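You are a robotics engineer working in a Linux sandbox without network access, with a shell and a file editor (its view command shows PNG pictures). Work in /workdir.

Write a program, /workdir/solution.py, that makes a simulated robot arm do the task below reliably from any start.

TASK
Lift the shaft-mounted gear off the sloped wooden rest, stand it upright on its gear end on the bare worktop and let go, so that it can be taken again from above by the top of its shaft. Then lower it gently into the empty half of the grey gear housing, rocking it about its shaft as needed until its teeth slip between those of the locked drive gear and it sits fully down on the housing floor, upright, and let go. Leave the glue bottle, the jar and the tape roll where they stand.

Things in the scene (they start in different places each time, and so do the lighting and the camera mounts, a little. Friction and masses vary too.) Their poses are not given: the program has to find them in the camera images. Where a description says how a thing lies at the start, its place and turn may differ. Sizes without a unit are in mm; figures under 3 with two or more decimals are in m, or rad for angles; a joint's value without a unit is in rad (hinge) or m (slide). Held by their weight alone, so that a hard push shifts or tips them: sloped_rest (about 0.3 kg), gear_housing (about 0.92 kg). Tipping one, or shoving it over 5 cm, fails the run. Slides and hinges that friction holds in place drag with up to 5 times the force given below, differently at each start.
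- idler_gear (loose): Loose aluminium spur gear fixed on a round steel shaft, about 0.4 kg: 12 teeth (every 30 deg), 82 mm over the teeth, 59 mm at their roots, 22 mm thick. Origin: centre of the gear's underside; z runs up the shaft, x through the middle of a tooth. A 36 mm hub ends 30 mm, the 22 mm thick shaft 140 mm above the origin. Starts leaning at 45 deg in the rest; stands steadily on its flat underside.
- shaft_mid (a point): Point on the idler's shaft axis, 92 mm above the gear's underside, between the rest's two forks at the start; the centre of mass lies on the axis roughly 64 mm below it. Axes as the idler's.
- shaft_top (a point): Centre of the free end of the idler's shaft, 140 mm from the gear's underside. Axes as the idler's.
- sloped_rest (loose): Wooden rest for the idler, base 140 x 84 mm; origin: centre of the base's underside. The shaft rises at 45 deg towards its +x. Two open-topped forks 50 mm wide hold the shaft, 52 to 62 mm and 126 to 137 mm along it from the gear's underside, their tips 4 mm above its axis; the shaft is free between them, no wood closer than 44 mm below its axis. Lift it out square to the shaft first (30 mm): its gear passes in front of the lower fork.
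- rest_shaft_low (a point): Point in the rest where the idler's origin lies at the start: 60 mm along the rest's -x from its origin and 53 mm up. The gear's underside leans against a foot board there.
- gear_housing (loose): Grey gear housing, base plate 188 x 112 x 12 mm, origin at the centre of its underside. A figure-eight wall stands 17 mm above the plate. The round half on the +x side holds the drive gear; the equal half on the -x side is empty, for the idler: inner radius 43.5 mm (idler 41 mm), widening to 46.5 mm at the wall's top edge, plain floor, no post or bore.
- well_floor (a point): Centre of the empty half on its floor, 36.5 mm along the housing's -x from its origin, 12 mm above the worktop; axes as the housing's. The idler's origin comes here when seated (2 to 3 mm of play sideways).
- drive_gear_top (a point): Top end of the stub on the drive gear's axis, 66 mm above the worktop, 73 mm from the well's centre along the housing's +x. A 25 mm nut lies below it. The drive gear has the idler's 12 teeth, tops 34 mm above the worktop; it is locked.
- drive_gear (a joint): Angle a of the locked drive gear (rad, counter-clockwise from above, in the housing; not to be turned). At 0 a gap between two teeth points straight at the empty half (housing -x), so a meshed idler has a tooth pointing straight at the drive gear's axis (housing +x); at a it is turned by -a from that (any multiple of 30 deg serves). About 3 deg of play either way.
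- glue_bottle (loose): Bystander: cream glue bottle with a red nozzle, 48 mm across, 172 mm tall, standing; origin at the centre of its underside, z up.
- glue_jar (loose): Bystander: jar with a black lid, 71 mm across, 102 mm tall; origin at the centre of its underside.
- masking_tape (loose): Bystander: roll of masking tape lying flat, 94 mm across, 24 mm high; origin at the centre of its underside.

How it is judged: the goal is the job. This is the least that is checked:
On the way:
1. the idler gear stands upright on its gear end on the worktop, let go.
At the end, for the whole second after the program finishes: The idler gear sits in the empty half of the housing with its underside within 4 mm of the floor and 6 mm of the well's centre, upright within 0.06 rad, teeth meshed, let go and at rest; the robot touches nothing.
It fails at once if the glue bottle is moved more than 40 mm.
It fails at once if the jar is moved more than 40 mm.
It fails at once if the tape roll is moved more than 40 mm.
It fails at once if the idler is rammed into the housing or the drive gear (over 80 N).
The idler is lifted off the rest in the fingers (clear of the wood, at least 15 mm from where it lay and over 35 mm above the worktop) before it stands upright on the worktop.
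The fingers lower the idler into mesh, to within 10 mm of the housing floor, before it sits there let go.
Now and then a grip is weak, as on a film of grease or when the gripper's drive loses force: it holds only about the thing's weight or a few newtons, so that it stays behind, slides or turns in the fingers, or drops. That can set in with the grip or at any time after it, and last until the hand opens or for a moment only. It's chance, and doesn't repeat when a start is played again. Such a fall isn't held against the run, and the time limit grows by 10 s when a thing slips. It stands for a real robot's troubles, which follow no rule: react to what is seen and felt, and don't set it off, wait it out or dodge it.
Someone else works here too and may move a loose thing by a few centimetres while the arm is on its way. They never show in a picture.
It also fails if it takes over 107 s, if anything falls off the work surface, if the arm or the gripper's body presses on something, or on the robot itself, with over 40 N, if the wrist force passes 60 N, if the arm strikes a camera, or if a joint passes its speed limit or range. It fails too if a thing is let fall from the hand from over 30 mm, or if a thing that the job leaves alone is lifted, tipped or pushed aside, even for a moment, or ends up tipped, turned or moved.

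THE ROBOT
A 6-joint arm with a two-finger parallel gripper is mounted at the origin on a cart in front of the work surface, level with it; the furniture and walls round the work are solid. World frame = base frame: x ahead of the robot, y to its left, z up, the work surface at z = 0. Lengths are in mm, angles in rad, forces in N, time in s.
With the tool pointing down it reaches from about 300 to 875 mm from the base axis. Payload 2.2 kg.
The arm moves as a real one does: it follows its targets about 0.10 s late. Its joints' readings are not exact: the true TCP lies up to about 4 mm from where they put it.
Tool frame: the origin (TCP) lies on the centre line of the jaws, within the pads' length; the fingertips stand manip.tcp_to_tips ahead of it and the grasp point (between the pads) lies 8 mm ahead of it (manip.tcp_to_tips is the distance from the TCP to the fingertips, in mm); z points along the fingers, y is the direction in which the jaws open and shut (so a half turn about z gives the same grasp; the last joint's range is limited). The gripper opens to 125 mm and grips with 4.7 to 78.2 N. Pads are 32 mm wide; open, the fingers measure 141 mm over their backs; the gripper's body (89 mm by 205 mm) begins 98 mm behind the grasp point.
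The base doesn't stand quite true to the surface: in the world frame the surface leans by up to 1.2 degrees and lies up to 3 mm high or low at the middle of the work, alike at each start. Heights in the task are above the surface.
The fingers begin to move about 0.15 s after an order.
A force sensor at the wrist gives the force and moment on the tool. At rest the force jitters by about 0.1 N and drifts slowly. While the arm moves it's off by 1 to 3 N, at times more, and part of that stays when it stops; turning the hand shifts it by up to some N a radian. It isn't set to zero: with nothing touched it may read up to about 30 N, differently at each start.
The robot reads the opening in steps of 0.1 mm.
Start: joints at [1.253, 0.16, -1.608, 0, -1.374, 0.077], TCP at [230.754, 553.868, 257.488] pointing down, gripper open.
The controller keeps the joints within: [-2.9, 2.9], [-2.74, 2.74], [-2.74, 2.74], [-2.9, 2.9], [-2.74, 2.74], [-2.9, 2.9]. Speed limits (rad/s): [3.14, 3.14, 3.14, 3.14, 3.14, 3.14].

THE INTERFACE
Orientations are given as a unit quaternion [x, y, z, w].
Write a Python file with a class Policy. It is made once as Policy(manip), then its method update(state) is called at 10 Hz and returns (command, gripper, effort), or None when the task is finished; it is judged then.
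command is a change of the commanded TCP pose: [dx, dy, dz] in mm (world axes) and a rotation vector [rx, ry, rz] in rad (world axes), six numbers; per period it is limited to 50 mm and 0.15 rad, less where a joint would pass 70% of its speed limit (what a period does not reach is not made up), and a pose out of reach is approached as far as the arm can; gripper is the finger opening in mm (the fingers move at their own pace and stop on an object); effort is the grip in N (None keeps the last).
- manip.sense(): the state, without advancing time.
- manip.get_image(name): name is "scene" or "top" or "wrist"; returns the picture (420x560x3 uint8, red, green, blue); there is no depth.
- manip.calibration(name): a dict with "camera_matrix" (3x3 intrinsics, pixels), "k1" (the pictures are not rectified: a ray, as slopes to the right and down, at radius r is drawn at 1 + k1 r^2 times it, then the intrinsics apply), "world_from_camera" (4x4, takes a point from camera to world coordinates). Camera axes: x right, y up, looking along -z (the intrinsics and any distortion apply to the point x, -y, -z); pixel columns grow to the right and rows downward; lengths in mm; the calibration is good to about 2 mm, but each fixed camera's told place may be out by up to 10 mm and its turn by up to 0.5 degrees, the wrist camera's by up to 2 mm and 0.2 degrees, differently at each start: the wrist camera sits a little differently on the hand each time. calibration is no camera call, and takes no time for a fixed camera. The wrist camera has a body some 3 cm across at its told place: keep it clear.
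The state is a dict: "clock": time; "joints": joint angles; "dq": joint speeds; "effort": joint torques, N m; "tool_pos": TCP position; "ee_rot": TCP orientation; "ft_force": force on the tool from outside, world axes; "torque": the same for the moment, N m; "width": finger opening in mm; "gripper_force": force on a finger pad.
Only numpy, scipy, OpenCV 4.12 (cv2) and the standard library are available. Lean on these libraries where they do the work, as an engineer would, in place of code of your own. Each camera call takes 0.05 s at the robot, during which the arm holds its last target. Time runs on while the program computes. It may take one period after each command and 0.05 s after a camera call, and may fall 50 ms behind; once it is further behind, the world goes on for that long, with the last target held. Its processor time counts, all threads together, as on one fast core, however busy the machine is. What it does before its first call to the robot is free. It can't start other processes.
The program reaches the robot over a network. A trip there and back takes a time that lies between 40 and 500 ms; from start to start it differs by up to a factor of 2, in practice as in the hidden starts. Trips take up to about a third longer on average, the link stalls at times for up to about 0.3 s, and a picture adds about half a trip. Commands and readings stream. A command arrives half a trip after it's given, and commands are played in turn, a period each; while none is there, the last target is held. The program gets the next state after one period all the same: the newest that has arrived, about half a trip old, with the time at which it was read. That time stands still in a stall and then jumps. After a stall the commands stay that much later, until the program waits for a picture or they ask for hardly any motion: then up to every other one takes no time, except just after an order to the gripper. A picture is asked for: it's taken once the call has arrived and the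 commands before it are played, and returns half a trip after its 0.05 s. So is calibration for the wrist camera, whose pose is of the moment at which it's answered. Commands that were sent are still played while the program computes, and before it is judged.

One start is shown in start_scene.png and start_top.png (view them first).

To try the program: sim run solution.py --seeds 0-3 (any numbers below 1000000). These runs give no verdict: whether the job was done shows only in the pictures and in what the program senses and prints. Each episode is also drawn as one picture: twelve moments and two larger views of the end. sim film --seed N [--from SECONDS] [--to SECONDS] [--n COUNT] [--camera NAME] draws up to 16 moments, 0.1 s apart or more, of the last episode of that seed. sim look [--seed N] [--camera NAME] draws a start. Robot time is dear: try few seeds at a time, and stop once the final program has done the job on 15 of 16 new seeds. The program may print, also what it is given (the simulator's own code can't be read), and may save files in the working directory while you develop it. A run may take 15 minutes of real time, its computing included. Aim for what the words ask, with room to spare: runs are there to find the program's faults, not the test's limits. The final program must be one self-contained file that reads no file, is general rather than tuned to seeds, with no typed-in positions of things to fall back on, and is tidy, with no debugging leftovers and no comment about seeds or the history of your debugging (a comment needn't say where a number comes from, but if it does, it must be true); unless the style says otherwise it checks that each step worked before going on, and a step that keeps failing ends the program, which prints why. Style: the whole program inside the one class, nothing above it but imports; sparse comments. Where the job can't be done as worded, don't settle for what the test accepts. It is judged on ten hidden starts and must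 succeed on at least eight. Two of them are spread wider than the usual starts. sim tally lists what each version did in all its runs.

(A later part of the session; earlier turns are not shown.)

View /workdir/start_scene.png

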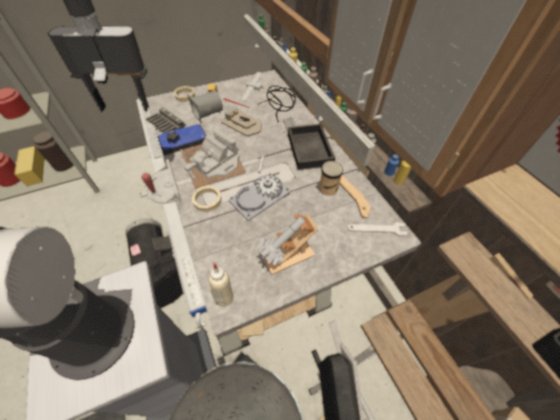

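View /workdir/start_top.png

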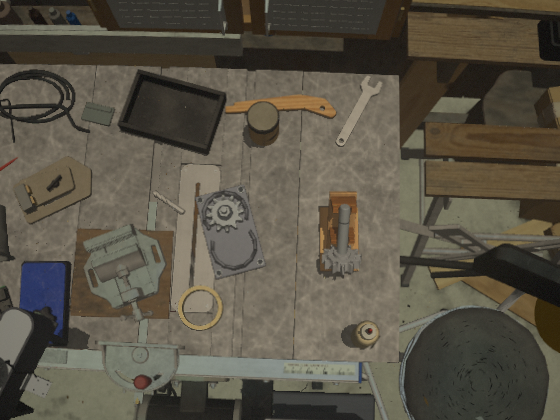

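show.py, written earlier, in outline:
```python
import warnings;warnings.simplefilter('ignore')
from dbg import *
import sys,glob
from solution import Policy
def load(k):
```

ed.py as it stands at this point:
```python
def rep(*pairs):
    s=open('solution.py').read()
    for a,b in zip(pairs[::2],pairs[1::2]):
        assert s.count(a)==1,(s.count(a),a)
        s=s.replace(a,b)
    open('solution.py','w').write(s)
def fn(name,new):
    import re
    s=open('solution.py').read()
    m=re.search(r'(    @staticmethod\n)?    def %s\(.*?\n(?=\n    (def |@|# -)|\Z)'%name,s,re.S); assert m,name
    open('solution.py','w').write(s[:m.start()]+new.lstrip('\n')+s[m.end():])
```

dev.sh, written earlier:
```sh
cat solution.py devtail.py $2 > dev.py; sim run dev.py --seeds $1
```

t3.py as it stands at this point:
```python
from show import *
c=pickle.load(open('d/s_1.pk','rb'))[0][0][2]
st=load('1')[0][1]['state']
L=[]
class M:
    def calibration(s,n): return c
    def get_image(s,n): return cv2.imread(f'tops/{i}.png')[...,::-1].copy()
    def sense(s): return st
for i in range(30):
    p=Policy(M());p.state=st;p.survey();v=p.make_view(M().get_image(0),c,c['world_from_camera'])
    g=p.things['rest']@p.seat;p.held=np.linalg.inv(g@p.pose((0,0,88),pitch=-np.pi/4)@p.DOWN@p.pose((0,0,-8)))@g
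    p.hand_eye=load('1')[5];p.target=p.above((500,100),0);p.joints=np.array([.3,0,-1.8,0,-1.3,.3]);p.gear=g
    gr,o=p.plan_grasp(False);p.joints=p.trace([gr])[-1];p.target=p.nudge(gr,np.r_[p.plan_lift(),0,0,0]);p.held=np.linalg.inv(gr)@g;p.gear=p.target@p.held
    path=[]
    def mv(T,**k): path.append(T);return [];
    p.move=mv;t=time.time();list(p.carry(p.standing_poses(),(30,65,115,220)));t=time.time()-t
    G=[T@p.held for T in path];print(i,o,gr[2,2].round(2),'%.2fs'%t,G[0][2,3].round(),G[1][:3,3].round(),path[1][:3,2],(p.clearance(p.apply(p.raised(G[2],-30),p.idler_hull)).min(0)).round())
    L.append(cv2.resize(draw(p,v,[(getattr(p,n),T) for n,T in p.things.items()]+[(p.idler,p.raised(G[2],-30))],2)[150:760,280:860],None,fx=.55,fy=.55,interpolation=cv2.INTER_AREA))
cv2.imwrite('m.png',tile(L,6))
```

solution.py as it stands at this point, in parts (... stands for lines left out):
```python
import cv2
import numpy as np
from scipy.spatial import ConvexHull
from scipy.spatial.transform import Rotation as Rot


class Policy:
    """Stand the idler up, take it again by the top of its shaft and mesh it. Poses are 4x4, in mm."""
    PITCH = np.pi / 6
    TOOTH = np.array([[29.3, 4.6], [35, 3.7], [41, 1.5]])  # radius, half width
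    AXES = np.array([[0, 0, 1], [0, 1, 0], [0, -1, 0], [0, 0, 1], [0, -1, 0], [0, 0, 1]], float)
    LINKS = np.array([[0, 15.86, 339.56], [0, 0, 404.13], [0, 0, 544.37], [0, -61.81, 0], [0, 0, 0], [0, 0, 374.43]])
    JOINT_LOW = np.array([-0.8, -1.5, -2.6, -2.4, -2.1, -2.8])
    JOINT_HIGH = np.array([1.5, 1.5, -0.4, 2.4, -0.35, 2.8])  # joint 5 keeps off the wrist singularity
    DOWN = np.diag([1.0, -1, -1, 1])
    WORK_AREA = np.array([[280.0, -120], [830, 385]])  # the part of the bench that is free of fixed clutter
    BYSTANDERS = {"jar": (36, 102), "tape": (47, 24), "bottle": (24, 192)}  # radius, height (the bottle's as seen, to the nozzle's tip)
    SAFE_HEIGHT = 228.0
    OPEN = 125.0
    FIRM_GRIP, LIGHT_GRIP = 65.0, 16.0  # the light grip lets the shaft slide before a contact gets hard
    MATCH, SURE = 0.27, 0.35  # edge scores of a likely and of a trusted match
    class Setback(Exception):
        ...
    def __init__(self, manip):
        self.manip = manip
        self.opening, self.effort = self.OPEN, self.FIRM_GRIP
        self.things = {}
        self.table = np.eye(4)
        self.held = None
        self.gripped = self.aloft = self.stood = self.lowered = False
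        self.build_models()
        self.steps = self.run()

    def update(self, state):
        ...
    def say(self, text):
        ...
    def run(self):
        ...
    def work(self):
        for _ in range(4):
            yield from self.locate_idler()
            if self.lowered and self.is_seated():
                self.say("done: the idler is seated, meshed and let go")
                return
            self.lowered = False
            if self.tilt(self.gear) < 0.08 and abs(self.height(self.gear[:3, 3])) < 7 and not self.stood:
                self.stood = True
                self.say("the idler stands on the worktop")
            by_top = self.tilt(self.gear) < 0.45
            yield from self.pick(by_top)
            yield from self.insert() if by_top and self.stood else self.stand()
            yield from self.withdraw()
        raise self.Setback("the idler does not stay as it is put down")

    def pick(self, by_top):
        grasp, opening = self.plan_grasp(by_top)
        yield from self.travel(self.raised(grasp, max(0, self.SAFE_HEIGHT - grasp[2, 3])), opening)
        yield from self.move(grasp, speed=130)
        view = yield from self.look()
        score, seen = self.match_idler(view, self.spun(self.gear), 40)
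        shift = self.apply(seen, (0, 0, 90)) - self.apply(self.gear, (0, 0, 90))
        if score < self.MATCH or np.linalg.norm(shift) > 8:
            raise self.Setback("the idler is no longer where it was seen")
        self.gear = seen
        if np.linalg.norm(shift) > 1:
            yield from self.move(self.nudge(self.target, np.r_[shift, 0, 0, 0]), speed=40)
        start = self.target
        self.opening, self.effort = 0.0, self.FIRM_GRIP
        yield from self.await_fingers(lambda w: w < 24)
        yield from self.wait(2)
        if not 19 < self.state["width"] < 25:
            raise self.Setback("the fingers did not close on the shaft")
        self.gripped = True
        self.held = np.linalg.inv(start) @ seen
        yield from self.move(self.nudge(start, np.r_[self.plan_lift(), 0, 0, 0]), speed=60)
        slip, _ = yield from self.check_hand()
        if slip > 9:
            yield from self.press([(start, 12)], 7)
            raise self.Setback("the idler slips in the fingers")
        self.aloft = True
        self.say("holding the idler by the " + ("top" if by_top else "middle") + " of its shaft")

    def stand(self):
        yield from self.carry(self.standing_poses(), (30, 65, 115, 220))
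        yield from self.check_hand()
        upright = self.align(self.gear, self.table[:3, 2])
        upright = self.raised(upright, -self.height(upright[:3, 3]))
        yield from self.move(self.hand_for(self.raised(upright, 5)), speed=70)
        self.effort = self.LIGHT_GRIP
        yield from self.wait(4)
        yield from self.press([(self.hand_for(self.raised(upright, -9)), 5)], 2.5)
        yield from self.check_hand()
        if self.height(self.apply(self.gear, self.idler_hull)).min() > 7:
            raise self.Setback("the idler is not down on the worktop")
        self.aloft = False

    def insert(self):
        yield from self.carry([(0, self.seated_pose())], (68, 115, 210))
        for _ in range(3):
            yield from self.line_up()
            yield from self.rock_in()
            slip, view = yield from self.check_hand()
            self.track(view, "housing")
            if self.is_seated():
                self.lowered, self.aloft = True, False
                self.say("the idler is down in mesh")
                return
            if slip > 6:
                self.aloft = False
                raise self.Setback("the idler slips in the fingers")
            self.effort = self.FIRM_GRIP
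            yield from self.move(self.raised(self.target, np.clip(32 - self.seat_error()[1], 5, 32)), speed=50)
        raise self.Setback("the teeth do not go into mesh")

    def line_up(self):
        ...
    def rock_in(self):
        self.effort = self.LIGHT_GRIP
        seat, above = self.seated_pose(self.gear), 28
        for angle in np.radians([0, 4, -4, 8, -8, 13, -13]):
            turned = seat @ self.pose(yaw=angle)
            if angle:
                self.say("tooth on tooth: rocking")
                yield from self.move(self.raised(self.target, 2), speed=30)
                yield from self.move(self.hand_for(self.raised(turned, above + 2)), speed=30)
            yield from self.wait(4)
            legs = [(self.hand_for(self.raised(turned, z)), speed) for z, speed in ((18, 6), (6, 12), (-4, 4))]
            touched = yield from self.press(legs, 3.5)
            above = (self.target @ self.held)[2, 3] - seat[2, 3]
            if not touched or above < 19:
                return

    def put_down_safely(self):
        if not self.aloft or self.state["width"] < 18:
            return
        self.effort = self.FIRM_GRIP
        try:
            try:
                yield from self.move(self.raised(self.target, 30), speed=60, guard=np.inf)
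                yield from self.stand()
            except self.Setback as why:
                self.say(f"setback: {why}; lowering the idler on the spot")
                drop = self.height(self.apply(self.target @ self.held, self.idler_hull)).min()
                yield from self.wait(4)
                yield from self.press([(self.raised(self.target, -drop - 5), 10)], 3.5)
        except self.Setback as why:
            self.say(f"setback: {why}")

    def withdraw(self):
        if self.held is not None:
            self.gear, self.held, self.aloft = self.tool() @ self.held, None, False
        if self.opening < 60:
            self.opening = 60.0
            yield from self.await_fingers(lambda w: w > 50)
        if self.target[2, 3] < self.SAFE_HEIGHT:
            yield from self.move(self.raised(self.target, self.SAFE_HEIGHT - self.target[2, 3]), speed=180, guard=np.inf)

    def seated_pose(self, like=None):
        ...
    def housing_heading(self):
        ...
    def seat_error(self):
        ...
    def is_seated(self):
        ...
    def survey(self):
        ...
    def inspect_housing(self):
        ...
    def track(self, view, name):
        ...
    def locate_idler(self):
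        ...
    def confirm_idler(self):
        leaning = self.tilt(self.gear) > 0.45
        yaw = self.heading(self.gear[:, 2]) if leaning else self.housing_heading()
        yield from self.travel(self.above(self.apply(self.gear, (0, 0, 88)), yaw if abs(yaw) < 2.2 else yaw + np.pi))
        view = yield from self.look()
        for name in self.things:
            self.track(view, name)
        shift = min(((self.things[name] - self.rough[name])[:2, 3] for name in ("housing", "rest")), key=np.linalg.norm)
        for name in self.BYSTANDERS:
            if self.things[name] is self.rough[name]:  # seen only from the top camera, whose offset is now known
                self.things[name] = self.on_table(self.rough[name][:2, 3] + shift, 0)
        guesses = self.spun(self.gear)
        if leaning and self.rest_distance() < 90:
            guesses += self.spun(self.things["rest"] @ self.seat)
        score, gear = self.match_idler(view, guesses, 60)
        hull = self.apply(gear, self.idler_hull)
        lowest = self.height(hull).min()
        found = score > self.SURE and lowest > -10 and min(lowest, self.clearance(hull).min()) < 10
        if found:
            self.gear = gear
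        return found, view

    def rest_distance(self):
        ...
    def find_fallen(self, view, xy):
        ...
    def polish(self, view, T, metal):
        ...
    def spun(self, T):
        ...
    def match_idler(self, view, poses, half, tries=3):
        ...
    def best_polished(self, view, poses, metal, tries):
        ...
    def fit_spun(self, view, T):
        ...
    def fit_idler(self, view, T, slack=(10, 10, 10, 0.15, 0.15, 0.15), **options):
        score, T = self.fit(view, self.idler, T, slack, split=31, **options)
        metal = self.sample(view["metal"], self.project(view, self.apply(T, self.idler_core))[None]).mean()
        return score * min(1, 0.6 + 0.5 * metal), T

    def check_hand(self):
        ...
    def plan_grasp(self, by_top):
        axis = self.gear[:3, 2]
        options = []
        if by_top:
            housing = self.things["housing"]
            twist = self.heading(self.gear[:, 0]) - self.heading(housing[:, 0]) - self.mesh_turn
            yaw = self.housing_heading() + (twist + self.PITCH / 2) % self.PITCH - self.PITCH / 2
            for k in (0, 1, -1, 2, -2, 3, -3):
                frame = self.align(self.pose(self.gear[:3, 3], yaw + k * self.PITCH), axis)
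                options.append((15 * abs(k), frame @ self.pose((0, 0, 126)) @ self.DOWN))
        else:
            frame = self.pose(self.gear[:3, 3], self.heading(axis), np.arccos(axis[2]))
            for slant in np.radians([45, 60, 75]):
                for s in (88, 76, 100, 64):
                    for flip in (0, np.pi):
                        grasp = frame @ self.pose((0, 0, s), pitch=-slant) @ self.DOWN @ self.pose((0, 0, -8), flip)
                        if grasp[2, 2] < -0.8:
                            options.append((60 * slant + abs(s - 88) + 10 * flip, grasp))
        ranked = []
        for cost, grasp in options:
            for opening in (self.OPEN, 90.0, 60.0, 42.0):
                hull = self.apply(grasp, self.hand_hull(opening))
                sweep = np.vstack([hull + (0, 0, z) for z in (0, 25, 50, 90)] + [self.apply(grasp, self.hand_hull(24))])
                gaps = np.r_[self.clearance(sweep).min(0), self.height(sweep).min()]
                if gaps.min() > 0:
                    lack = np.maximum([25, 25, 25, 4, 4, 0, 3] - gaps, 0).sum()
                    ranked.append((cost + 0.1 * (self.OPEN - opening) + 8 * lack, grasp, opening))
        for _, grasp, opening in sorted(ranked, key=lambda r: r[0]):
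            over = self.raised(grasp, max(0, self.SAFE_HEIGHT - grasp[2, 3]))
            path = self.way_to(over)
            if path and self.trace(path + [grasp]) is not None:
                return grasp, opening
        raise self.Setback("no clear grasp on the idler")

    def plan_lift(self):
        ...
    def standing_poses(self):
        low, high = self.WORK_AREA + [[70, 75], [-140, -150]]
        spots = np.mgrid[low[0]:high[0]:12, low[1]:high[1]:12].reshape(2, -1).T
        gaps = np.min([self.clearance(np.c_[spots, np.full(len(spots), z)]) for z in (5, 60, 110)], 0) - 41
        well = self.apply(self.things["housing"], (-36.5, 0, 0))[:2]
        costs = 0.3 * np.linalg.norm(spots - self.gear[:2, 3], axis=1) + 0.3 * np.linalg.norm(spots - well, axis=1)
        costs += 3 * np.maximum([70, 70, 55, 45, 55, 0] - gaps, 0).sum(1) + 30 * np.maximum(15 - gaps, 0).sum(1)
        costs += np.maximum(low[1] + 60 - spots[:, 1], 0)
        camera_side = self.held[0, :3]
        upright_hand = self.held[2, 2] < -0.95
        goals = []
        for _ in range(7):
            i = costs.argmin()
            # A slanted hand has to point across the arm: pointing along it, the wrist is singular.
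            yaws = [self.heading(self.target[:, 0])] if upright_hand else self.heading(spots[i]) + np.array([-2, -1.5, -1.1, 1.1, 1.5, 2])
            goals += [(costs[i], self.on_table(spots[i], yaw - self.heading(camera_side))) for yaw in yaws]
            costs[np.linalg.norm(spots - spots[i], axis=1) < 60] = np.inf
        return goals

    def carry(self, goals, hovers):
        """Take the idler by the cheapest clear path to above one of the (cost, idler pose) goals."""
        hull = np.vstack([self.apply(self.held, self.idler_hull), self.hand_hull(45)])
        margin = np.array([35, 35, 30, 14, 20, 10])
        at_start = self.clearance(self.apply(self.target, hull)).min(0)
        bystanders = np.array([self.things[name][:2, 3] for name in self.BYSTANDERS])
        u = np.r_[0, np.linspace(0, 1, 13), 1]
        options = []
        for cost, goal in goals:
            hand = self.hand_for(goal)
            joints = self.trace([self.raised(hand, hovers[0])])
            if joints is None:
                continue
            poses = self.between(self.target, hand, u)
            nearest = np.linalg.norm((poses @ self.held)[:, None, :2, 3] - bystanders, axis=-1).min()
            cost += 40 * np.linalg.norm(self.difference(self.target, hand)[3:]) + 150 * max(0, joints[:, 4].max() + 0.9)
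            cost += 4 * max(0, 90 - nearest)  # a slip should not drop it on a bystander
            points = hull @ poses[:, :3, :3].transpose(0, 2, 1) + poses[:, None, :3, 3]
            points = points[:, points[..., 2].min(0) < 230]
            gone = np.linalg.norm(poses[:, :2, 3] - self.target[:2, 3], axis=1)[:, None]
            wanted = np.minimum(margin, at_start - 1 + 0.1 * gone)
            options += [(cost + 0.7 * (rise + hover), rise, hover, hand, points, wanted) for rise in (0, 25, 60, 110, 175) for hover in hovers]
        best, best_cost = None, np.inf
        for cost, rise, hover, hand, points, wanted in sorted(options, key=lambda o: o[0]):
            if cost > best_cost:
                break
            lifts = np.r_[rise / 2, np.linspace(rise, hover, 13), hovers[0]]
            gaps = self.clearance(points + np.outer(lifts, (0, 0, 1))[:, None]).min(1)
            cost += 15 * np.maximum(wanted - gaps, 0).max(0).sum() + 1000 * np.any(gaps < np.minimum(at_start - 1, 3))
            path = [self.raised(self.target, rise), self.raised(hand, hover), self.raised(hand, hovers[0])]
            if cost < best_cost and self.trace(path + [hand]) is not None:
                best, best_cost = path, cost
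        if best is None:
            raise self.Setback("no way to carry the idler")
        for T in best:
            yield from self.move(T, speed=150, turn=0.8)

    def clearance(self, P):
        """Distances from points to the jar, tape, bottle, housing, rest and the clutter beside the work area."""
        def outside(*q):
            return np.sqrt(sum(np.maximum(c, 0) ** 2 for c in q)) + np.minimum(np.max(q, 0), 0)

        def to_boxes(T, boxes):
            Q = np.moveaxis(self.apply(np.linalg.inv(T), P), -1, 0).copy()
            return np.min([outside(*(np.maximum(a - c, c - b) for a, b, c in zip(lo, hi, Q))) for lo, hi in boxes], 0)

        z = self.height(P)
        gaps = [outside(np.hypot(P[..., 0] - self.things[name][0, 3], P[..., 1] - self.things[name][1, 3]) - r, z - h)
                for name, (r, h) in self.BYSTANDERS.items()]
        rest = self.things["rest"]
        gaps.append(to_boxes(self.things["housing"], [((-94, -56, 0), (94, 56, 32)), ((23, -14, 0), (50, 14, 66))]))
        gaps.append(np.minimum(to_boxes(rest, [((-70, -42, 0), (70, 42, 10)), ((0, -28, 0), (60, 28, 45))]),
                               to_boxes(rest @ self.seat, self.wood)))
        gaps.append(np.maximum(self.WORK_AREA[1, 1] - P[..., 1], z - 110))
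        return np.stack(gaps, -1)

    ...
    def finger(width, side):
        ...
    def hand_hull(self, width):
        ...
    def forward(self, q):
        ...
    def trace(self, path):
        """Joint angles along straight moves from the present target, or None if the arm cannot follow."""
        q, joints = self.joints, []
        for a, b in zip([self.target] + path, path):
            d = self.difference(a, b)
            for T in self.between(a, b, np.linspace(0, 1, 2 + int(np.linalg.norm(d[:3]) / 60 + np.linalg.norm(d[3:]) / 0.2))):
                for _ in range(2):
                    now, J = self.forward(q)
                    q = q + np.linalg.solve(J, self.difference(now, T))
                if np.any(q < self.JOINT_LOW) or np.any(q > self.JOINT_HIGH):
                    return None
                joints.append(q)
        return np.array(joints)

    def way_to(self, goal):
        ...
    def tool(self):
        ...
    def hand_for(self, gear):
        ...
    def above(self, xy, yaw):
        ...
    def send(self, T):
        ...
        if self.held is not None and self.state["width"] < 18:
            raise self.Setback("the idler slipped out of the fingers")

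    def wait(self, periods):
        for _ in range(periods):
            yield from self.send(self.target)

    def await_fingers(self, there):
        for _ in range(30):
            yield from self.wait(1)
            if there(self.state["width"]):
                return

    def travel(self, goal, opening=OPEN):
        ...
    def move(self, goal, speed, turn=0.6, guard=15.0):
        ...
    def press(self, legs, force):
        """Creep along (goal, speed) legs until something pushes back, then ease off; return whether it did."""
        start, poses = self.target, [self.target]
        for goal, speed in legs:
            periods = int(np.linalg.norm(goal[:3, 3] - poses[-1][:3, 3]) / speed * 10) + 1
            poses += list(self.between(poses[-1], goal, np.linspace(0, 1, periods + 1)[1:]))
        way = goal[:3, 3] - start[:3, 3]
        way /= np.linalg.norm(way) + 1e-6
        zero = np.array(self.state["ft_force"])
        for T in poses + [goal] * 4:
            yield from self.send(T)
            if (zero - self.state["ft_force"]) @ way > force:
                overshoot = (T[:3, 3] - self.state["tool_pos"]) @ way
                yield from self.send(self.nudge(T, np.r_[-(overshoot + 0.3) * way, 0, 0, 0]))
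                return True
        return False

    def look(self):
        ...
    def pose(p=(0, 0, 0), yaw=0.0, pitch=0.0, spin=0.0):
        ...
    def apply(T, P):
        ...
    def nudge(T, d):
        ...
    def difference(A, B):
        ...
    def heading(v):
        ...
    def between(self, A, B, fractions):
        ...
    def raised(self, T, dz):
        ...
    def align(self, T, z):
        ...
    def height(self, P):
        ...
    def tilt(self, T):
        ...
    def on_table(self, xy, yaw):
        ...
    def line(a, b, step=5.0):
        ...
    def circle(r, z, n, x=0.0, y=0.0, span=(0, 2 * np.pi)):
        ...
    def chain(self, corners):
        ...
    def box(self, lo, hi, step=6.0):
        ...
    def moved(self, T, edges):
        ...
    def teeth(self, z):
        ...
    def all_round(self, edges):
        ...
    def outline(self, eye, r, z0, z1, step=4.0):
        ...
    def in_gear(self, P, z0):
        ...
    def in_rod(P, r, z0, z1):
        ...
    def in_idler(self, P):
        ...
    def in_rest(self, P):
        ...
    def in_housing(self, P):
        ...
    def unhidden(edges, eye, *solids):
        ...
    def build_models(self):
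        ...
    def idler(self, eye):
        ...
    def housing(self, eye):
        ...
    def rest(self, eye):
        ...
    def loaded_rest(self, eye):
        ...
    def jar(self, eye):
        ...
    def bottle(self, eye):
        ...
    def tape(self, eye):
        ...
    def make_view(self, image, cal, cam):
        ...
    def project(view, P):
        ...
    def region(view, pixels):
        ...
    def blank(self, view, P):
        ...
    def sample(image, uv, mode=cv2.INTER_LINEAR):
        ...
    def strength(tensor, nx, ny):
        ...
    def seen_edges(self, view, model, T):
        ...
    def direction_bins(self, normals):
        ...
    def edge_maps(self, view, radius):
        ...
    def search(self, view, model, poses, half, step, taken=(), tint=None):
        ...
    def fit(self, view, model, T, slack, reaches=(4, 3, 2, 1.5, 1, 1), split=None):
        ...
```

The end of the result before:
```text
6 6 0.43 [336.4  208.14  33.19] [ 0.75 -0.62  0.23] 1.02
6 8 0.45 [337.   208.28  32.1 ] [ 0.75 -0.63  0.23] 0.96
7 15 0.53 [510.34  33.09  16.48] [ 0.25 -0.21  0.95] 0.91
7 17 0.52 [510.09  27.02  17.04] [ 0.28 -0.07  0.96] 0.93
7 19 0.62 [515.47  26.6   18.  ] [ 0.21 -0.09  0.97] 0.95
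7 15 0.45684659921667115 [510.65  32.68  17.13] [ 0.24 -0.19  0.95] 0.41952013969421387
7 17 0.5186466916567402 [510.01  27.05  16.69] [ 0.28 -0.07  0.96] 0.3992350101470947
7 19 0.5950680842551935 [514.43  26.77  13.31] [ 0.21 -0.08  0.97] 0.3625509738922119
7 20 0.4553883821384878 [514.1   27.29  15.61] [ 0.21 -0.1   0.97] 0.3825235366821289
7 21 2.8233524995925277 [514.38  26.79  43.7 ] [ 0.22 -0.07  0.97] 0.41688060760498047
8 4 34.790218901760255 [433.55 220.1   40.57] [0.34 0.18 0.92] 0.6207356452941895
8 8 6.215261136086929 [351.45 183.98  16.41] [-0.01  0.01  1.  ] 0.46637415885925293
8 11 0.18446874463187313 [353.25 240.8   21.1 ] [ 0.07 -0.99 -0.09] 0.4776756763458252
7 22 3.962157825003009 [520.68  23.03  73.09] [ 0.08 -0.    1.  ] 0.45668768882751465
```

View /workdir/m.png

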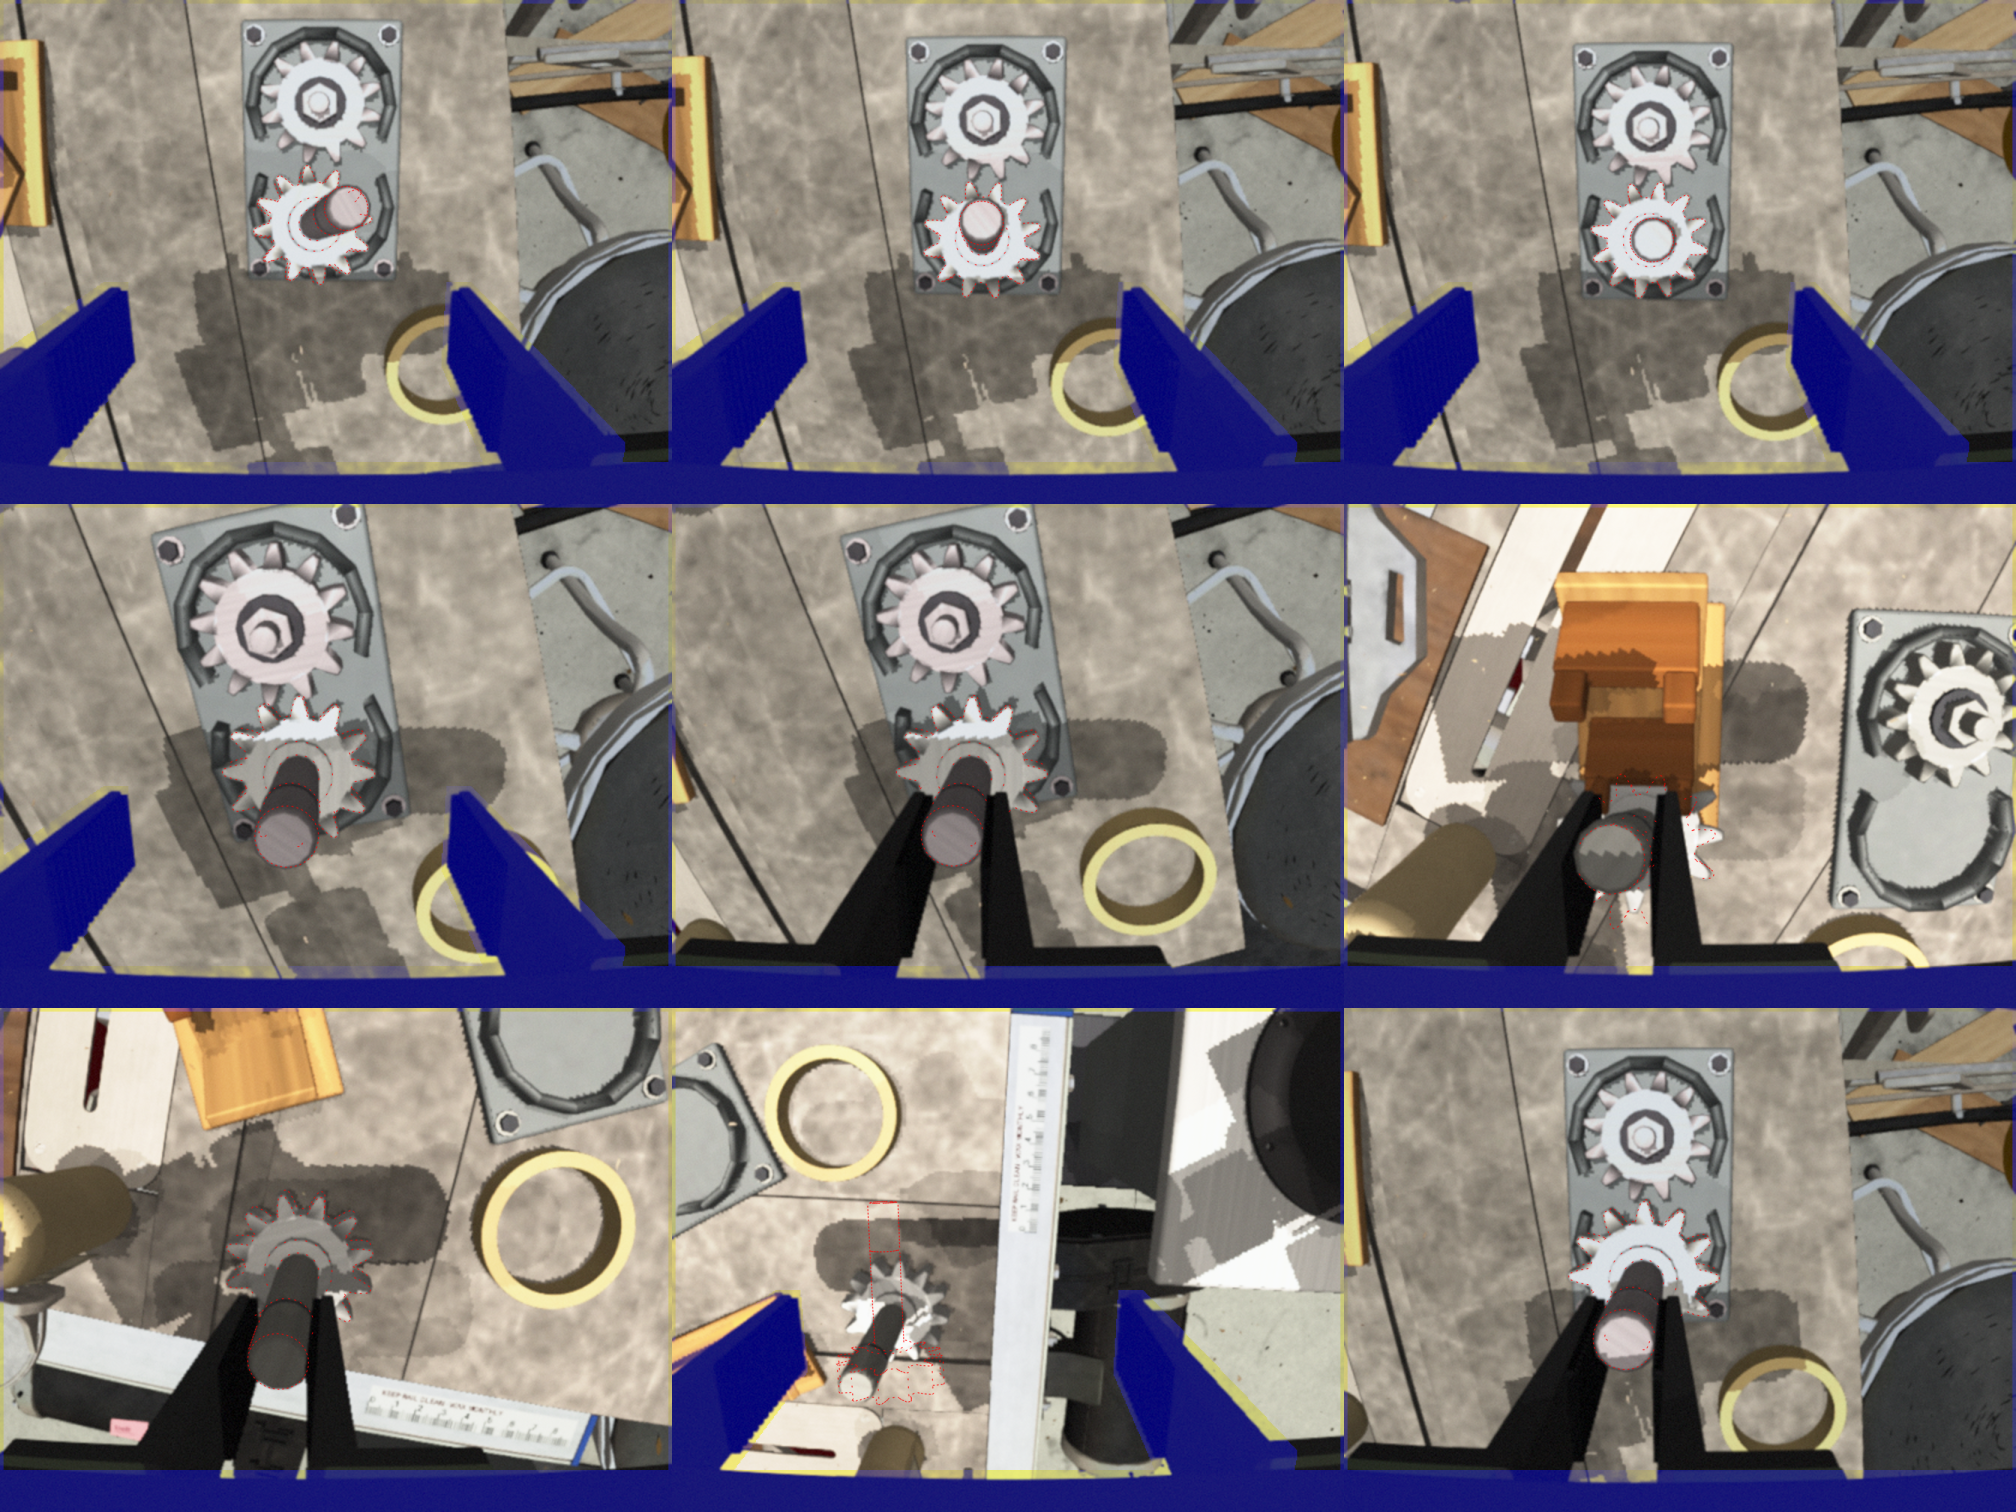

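```bash
cd /workdir; python3 - <<'E'
from show import *
p=Policy(None);r=load('8')[0][10];v=mk(p,r)
print(p.gear[:3,3],p.gear[:3,2])
for n,s,T in r['fits']:
    if n=='idler':print(round(s,2),T[:3,3],T[:3,2],p.height(T[:3,3]))
s,T=p.match_idler(v,p.spun(p.gear),60);print(s,T[:3,3],T[:3,2],p.height(T[:3,3]))
E
sh dev.sh 8 fA.py | grep -v "hand slip"
```

```text
[351.8  183.6   -6.62] [-0.01  0.02  1.  ]
0.48 [352.5  183.19  -8.27] [-0.03  0.01  1.  ] -0.8114813768270427
0.48 [352.21 183.48  -7.46] [-0.01  0.01  1.  ] -0.002192599308812266
0.12 [292.86 191.04  -7.65] [-0.03  0.02  1.  ] 0.11182060068348998
0.49 [352.11 183.17  -8.23] [-0.01  0.01  1.  ] -0.7743725052892166
0.23 [352.04 182.78  -8.21] [-0.01  0.02  1.  ] -0.754112785441347
0.23 [351.74 182.62  -9.84] [-0.01  0.02  1.  ] -2.389671644078075
0.21 [351.55 182.97  -4.75] [0.   0.02 1.  ] 2.7029789108324396
0.11 [278.25  77.14  63.2 ] [0.36 0.5  0.78] 69.39353015022765
0.12 [278.15  75.92  63.27] [0.36 0.51 0.78] 69.4386629256494
0.1 [277.29  74.95  63.87] [0.37 0.52 0.77] 70.02732197071346
0.09 [277.49  75.93  65.02] [0.37 0.51 0.78] 71.19825713929454
0.27 [285.42 207.43  46.79] [ 0.06 -0.98  0.17] 54.8024260428196
0.25 [284.75 206.66  45.27] [ 0.06 -0.99  0.16] 53.26875143310137
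0.24 [283.81 207.61  42.75] [ 0.06 -0.99  0.15] 50.769740356371706
0.26 [284.71 206.47  45.25] [ 0.06 -0.99  0.15] 53.248806883515066
0.25 [299.78 209.9   87.22] [ 0.28 -0.59  0.76] 95.21395459199455
0.23 [299.6  208.31  85.83] [ 0.28 -0.58  0.77] 93.7974548520287
0.22 [299.69 208.91  86.64] [ 0.28 -0.58  0.76] 94.62223219511098
0.24 [299.46 208.92  85.88] [ 0.28 -0.58  0.76] 93.8629509863088
0.12 [277.25 136.99  62.01] [ 0.43 -0.08  0.9 ] 69.05245846582734
0.13 [277.02 137.68  63.2 ] [ 0.43 -0.09  0.9 ] 70.24370510837299
0.14 [275.41 136.7   63.4 ] [ 0.44 -0.08  0.89] 70.43877870327638
0.11 [275.31 136.62  62.  ] [ 0.44 -0.08  0.89] 69.0421939342286
0.473218720914996 [352.21 183.25  -7.66] [-0.01  0.01  1.  ] -0.20035279669112427
seed 8: ran (71.63 s, 5.18 s of it while the program computed)
  peaks (forces smoothed over 0.04 s; joint_speed as a share of its limit): {'wrist_N': 10.07, 'joint_speed': 0.54}; upsets: ['gear_housing was moved 16 mm at 18.8 s']
  printed:
    FILE d/r_1799223753701166917.pk
       grasp [601. 253. 115.] [ 0.01 -0.   -1.  ] 125.0
       lift [-19.   3.  25.]
     13.8 s  holding the idler by the middle of its shaft
     21.6 s  FAULT left lying
     21.6 s  setback: fault
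       grasp [526.  84.  43.] [-0.33  0.38 -0.86] 125.0
       lift [ 0.  0. 28.]
     36.3 s  holding the idler by the middle of its shaft
     49.4 s  the idler stands on the worktop
       grasp [469. 131. 119.] [ 0.02 -0.02 -1.  ] 125.0
       lift [ 0.  0. 28.]
     55.4 s  holding the idler by the top of its shaft
     66.9 s  idler to seat: 0.1 mm aside, -0.3 mm up, tilt 0.004, twist -0.003
     66.9 s  the idler is down in mesh
     69.9 s  idler to seat: 0.4 mm aside, 0.3 mm up, tilt 0.026, twist -0.002
     69.9 s  done: the idler is seated, meshed and let go
seed 8 drawn, picture: /workdir/pics/film_12_8.png
1 run
```

```bash
cd /workdir; python3 - <<'E'
from ed import *
rep('0.6 + 0.5 * metal','0.8 + 0.3 * metal',
'''            if self.tilt(self.gear) < 0.08 and abs(self.height(self.gear[:3, 3])) < 7 and not self.stood:
''','''            on_worktop = self.height(self.gear[:3, 3]) < 12 and self.clearance(self.gear[:3, 3])[:5].min() > 25
            if self.lifted and not self.stood and on_worktop and self.tilt(self.gear) < 0.1:
''',
'self.gripped = self.aloft = self.stood','self.gripped = self.lifted = self.aloft = self.stood',
'        self.aloft = True\n','        self.lifted = self.aloft = True\n',
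'self.press([(start, 12)], 7)','self.press([(start, 7)], 3.5)','-drop - 5), 10)]','-drop - 5), 7)]',
'(30, 65, 115, 220)','(40, 70, 115, 220)',
'''        yield from self.wait(4)
        yield from self.press([(self.hand''','''        yield from self.press([(self.hand''',
'''            yield from self.wait(4)
            legs''','''            legs''',
'''                yield from self.wait(4)
                yield from self.press''','''                yield from self.press''',
'''        start, poses = self.target, [self.target]
''','''        yield from self.settle()
        start, poses = self.target, [self.target]
''',
'''    def await_fingers''','''    def settle(self):
        yield from self.wait(3)
        for _ in range(10):
            yield from self.wait(1)
            if np.abs(self.state["dq"]).max() < 0.008:
                return

    def await_fingers''',
'''        if self.opening < 60:
            self.opening = 60.0
            yield from self.await_fingers(lambda w: w > 50)''','''        if self.opening == 0:
            self.opening = 52.0
            yield from self.await_fingers(lambda w: w > 45)''',
'''housing, rest and the clutter beside the work area."""''','''housing, rest, the clutter beside the work area and the worktop."""''',
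'return np.stack(gaps, -1)','return np.stack(gaps + [z], -1)',
'np.r_[self.clearance(sweep).min(0), self.height(sweep).min()]','self.clearance(sweep).min(0)',
'for z in (5, 60, 110)], 0) - 41','for z in (5, 60, 110)], 0)[:, :6] - 41',
'[35, 35, 30, 14, 20, 10]','[35, 35, 30, 14, 20, 10, 20]',
'''        hull = self.apply(gear, self.idler_hull)
        lowest = self.height(hull).min()
        found = score > self.SURE and lowest > -10 and min(lowest, self.clearance(hull).min()) < 10
''','''        gaps = self.clearance(self.apply(gear, self.idler_hull)).min(0)
        found = score > self.SURE and gaps[-1] > -12 and gaps.min() < 12
''',
'''        q, joints = self.joints, []
''','''        q, joints = self.joints, []
        low, high = np.minimum(self.JOINT_LOW, q - 0.03), np.maximum(self.JOINT_HIGH, q + 0.03)
''','np.any(q < self.JOINT_LOW) or np.any(q > self.JOINT_HIGH)','np.any(q < low) or np.any(q > high)',
'''            for slant in np.radians([45, 60, 75]):
                for s in (88, 76, 100, 64):
                    for flip in (0, np.pi):
                        grasp = frame @ self.pose((0, 0, s), pitch=-slant) @ self.DOWN @ self.pose((0, 0, -8), flip)
                        if grasp[2, 2] < -0.8:
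                            options.append((60 * slant + abs(s - 88) + 10 * flip, grasp))
        ranked = []
        for cost, grasp in options:
            for opening in (self.OPEN, 90.0, 60.0, 42.0):
                hull = self.apply(grasp, self.hand_hull(opening))
                sweep = np.vstack([hull + (0, 0, z) for z in (0, 25, 50, 90)] + [self.apply(grasp, self.hand_hull(24))])
''','''            for slant, s, flip, shy in product(np.radians([45, 60, 75]), (88, 76, 100, 64), (0, np.pi), (0, 6)):
                grasp = frame @ self.pose((0, 0, s), pitch=-slant) @ self.DOWN @ self.pose((0, 0, -8 - shy), flip)
                if grasp[2, 2] < -0.8:
                    options.append((60 * slant + abs(s - 88) + 10 * flip + 12 * shy, grasp))
        ranked = []
        for opening in (self.OPEN, 90.0, 60.0, 42.0):
            wide, shut = self.hand_hull(opening), self.hand_hull(24)
            for cost, grasp in options:
                sweep = np.vstack([self.apply(self.raised(grasp, z), wide) for z in (0, 25, 50, 90)] + [self.apply(grasp, shut)])
''','import cv2\n','from itertools import product\n\nimport cv2\n')
E
sh dev.sh 9 fA.py | grep -v "hand slip"; sh dev.sh 10 fB.py | grep -v "hand slip"
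```

```bash
cd /workdir; for s in $(seq 0 29); do f=$(sim look --seed $((s+500)) --camera top | awk '{print $2}'); cp $f tops/$s.png; done; sed -i 's/(30,65,115,220)/(40,70,115,220)/; s/G\[2\],-30/G[2],-40/g' t3.py; python3 t3.py
```

View /workdir/m.png

```text
seed 9: ran (50.94 s, 3.04 s of it while the program computed)
  peaks (forces smoothed over 0.04 s; joint_speed as a share of its limit): {'wrist_N': 10.17, 'joint_speed': 0.49}; upsets: ['gear_housing was moved 22 mm at 8.9 s']
  printed:
    FILE d/r_1799223905491072216.pk
       grasp [570.  20. 115.] [-0. -0. -1.] 125.0
       lift [-17.  -8.  25.]
     13.0 s  holding the idler by the middle of its shaft
     22.6 s  FAULT left lying
     22.6 s  setback: fault
     27.3 s  the idler stands on the worktop
       grasp [674. 256. 116.] [ 0.03 -0.02 -1.  ] 125.0
       lift [ 0.  0. 28.]
     33.2 s  holding the idler by the top of its shaft
     46.1 s  idler to seat: 0.8 mm aside, -0.6 mm up, tilt 0.005, twist 0.002
     46.1 s  the idler is down in mesh
     49.2 s  idler to seat: 1.0 mm aside, -1.3 mm up, tilt 0.028, twist 0.003
     49.2 s  done: the idler is seated, meshed and let go
seed 9 drawn, picture: /workdir/pics/film_13_9.png
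1 run
seed 10: ran (69.06 s, 3.66 s of it while the program computed)
  peaks (forces smoothed over 0.04 s; joint_speed as a share of its limit): {'wrist_N': 11.83, 'joint_speed': 0.52}
  printed:
    FILE d/r_1799223967576459783.pk
       grasp [572. 238. 114.] [ 0.  0. -1.] 125.0
       lift [-18.  -6.  25.]
     12.8 s  holding the idler by the middle of its shaft
     23.9 s  the idler stands on the worktop
       grasp [419. 148. 120.] [ 0.01 -0.01 -1.  ] 125.0
       lift [ 0.  0. 28.]
     29.5 s  holding the idler by the top of its shaft
     33.9 s  FAULT dropped askew
     35.0 s  setback: fault
       grasp [561.  22. 138.] [-0.21  0.23 -0.95] 125.0
       lift [ 0.  0. 28.]
     43.5 s  holding the idler by the top of its shaft
     47.2 s  FAULT phase
     49.9 s  tooth on tooth: rocking
     52.4 s  tooth on tooth: rocking
     55.1 s  tooth on tooth: rocking
     57.8 s  tooth on tooth: rocking
     64.6 s  idler to seat: 0.4 mm aside, 0.5 mm up, tilt 0.005, twist 0.023
     64.6 s  the idler is down in mesh
     67.4 s  idler to seat: 0.2 mm aside, 1.3 mm up, tilt 0.005, twist 0.020
     67.4 s  done: the idler is seated, meshed and let go
seed 10 drawn, picture: /workdir/pics/film_14_10.png
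1 run
```

```text
0 125.0 -1.0 0.20s 103.0 [530. 147.  40.] [ 0.48 -0.52 -0.71] [189. 124. 149.  60.  61. 196.   0.]
1 125.0 -1.0 0.21s 103.0 [410. 147.  40.] [ 0.51 -0.48 -0.71] [ 73. 277.  66.  54.  63. 196.  -0.]
2 125.0 -1.0 0.19s 78.0 [494. 147.  70.] [ 0.49 -0.51 -0.71] [110. 171. 103.  48.  54. 196.  -0.]
3 125.0 -1.0 0.21s 103.0 [518.   3.  70.] [ 0.32  0.63 -0.71] [ 67. 202. 277.  47.  35. 341.   0.]
4 125.0 -1.0 0.21s 78.0 [542.  -9.  70.] [ 0.33  0.62 -0.71] [270.  89. 202. 204.  58. 353.  -0.]
5 125.0 -1.0 0.19s 103.0 [386. 135.  40.] [ 0.51 -0.49 -0.71] [329. 101. 104.  44.  57. 208.   0.]
6 125.0 -1.0 0.18s 103.0 [374. 159.  40.] [ 0.54 -0.45 -0.71] [296.  71. 129.  49. 105. 184.   0.]
7 125.0 -1.0 0.20s 103.0 [350.  99.  40.] [ 0.48 -0.52 -0.71] [367. 142.  58.  63. 151. 244.  -0.]
8 125.0 -1.0 0.20s 103.0 [422. 159.  40.] [ 0.08  0.7  -0.71] [287.  78.  86.  64.  56. 184.  -0.]
9 125.0 -1.0 0.19s 103.0 [434. 111.  40.] [ 0.47 -0.53 -0.71] [298. 143.  66. 103.  61. 232.  -0.]
10 90.0 -1.0 0.19s 103.0 [362. 195.  40.] [ 0.58 -0.4  -0.71] [141. 315.  86. 122.  58. 149.   0.]
11 125.0 -1.0 0.21s 103.0 [374. 183.  40.] [-0.27  0.66 -0.71] [332.  69.  67. 150.  83. 160.   0.]
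12 125.0 -1.0 0.20s 103.0 [482. 171.  70.] [ 0.51 -0.49 -0.71] [ 70. 137. 255.  19.  53. 172.  -0.]
13 125.0 -1.0 0.17s 103.0 [350. 135.  40.] [ 0.53 -0.47 -0.71] [357. 134.  71. 116.  58. 208.  -0.]
14 125.0 -1.0 0.24s 78.0 [350.  63.  70.] [ 0.43 -0.56 -0.71] [364. 134.  45.  50.  27. 280.  -0.]
15 125.0 -1.0 0.18s 78.0 [602. 123.  70.] [ 0.44 -0.55 -0.71] [215. 205. 146.  44.  56. 220.   0.]
16 125.0 -1.0 0.19s 103.0 [494. 147.  70.] [ 0.49 -0.51 -0.71] [199.  76.  90.  43.  62. 196.  -0.]
17 125.0 -1.0 0.17s 103.0 [446. 111.  40.] [ 0.46 -0.53 -0.71] [108. 249. 103.  51.  67. 232.  -0.]
18 125.0 -1.0 0.19s 103.0 [350. 171.  40.] [ 0.01  0.71 -0.71] [294.  71. 169.  45. 149. 173.   0.]
19 125.0 -1.0 0.17s 78.0 [482. 183.  40.] [ 0.52 -0.48 -0.71] [197.  72. 210.  28.  44. 160.  -0.]
20 125.0 -1.0 0.22s 103.0 [386. 195.  40.] [ 0.    0.71 -0.71] [288. 125.  53.  45.  82. 149.   0.]
21 125.0 -1.0 0.16s 103.0 [386. 147.  40.] [ 0.52 -0.47 -0.71] [ 88.  70. 312.  51. 111. 196.  -0.]
22 125.0 -1.0 0.19s 103.0 [614. 135.  40.] [ 0.45 -0.55 -0.71] [246. 149.  91.  50.  59. 208.   0.]
23 125.0 -1.0 0.18s 78.0 [362. 159.  70.] [ 0.04  0.71 -0.71] [ 76. 328. 166. 104.  56. 185.   0.]
24 125.0 -1.0 0.18s 103.0 [410. 135.  40.] [ 0.5  -0.5  -0.71] [100.  69. 304. 112.  64. 208.   0.]
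25 125.0 -1.0 0.16s 103.0 [422. 171.  40.] [ 0.53 -0.46 -0.71] [104.  73. 284.  90.  58. 172.  -0.]
26 125.0 -1.0 0.18s 103.0 [446. 183.  40.] [ 0.54 -0.46 -0.71] [ 71.  44. 316.  58.  55. 160.  -0.]
27 125.0 -1.0 0.19s 103.0 [470. 159.  40.] [ 0.1   0.7  -0.71] [141.  77. 266.  46.  68. 184.   0.]
28 125.0 -1.0 0.18s 103.0 [434. 171.  40.] [ 0.53 -0.47 -0.71] [ 71. 269. 146.  49.  90. 172.  -0.]
29 125.0 -1.0 0.21s 138.0 [386. 159.  40.] [-0.03 -0.71 -0.71] [ 73.  70. 344.  93.  57. 185.  -0.]
```

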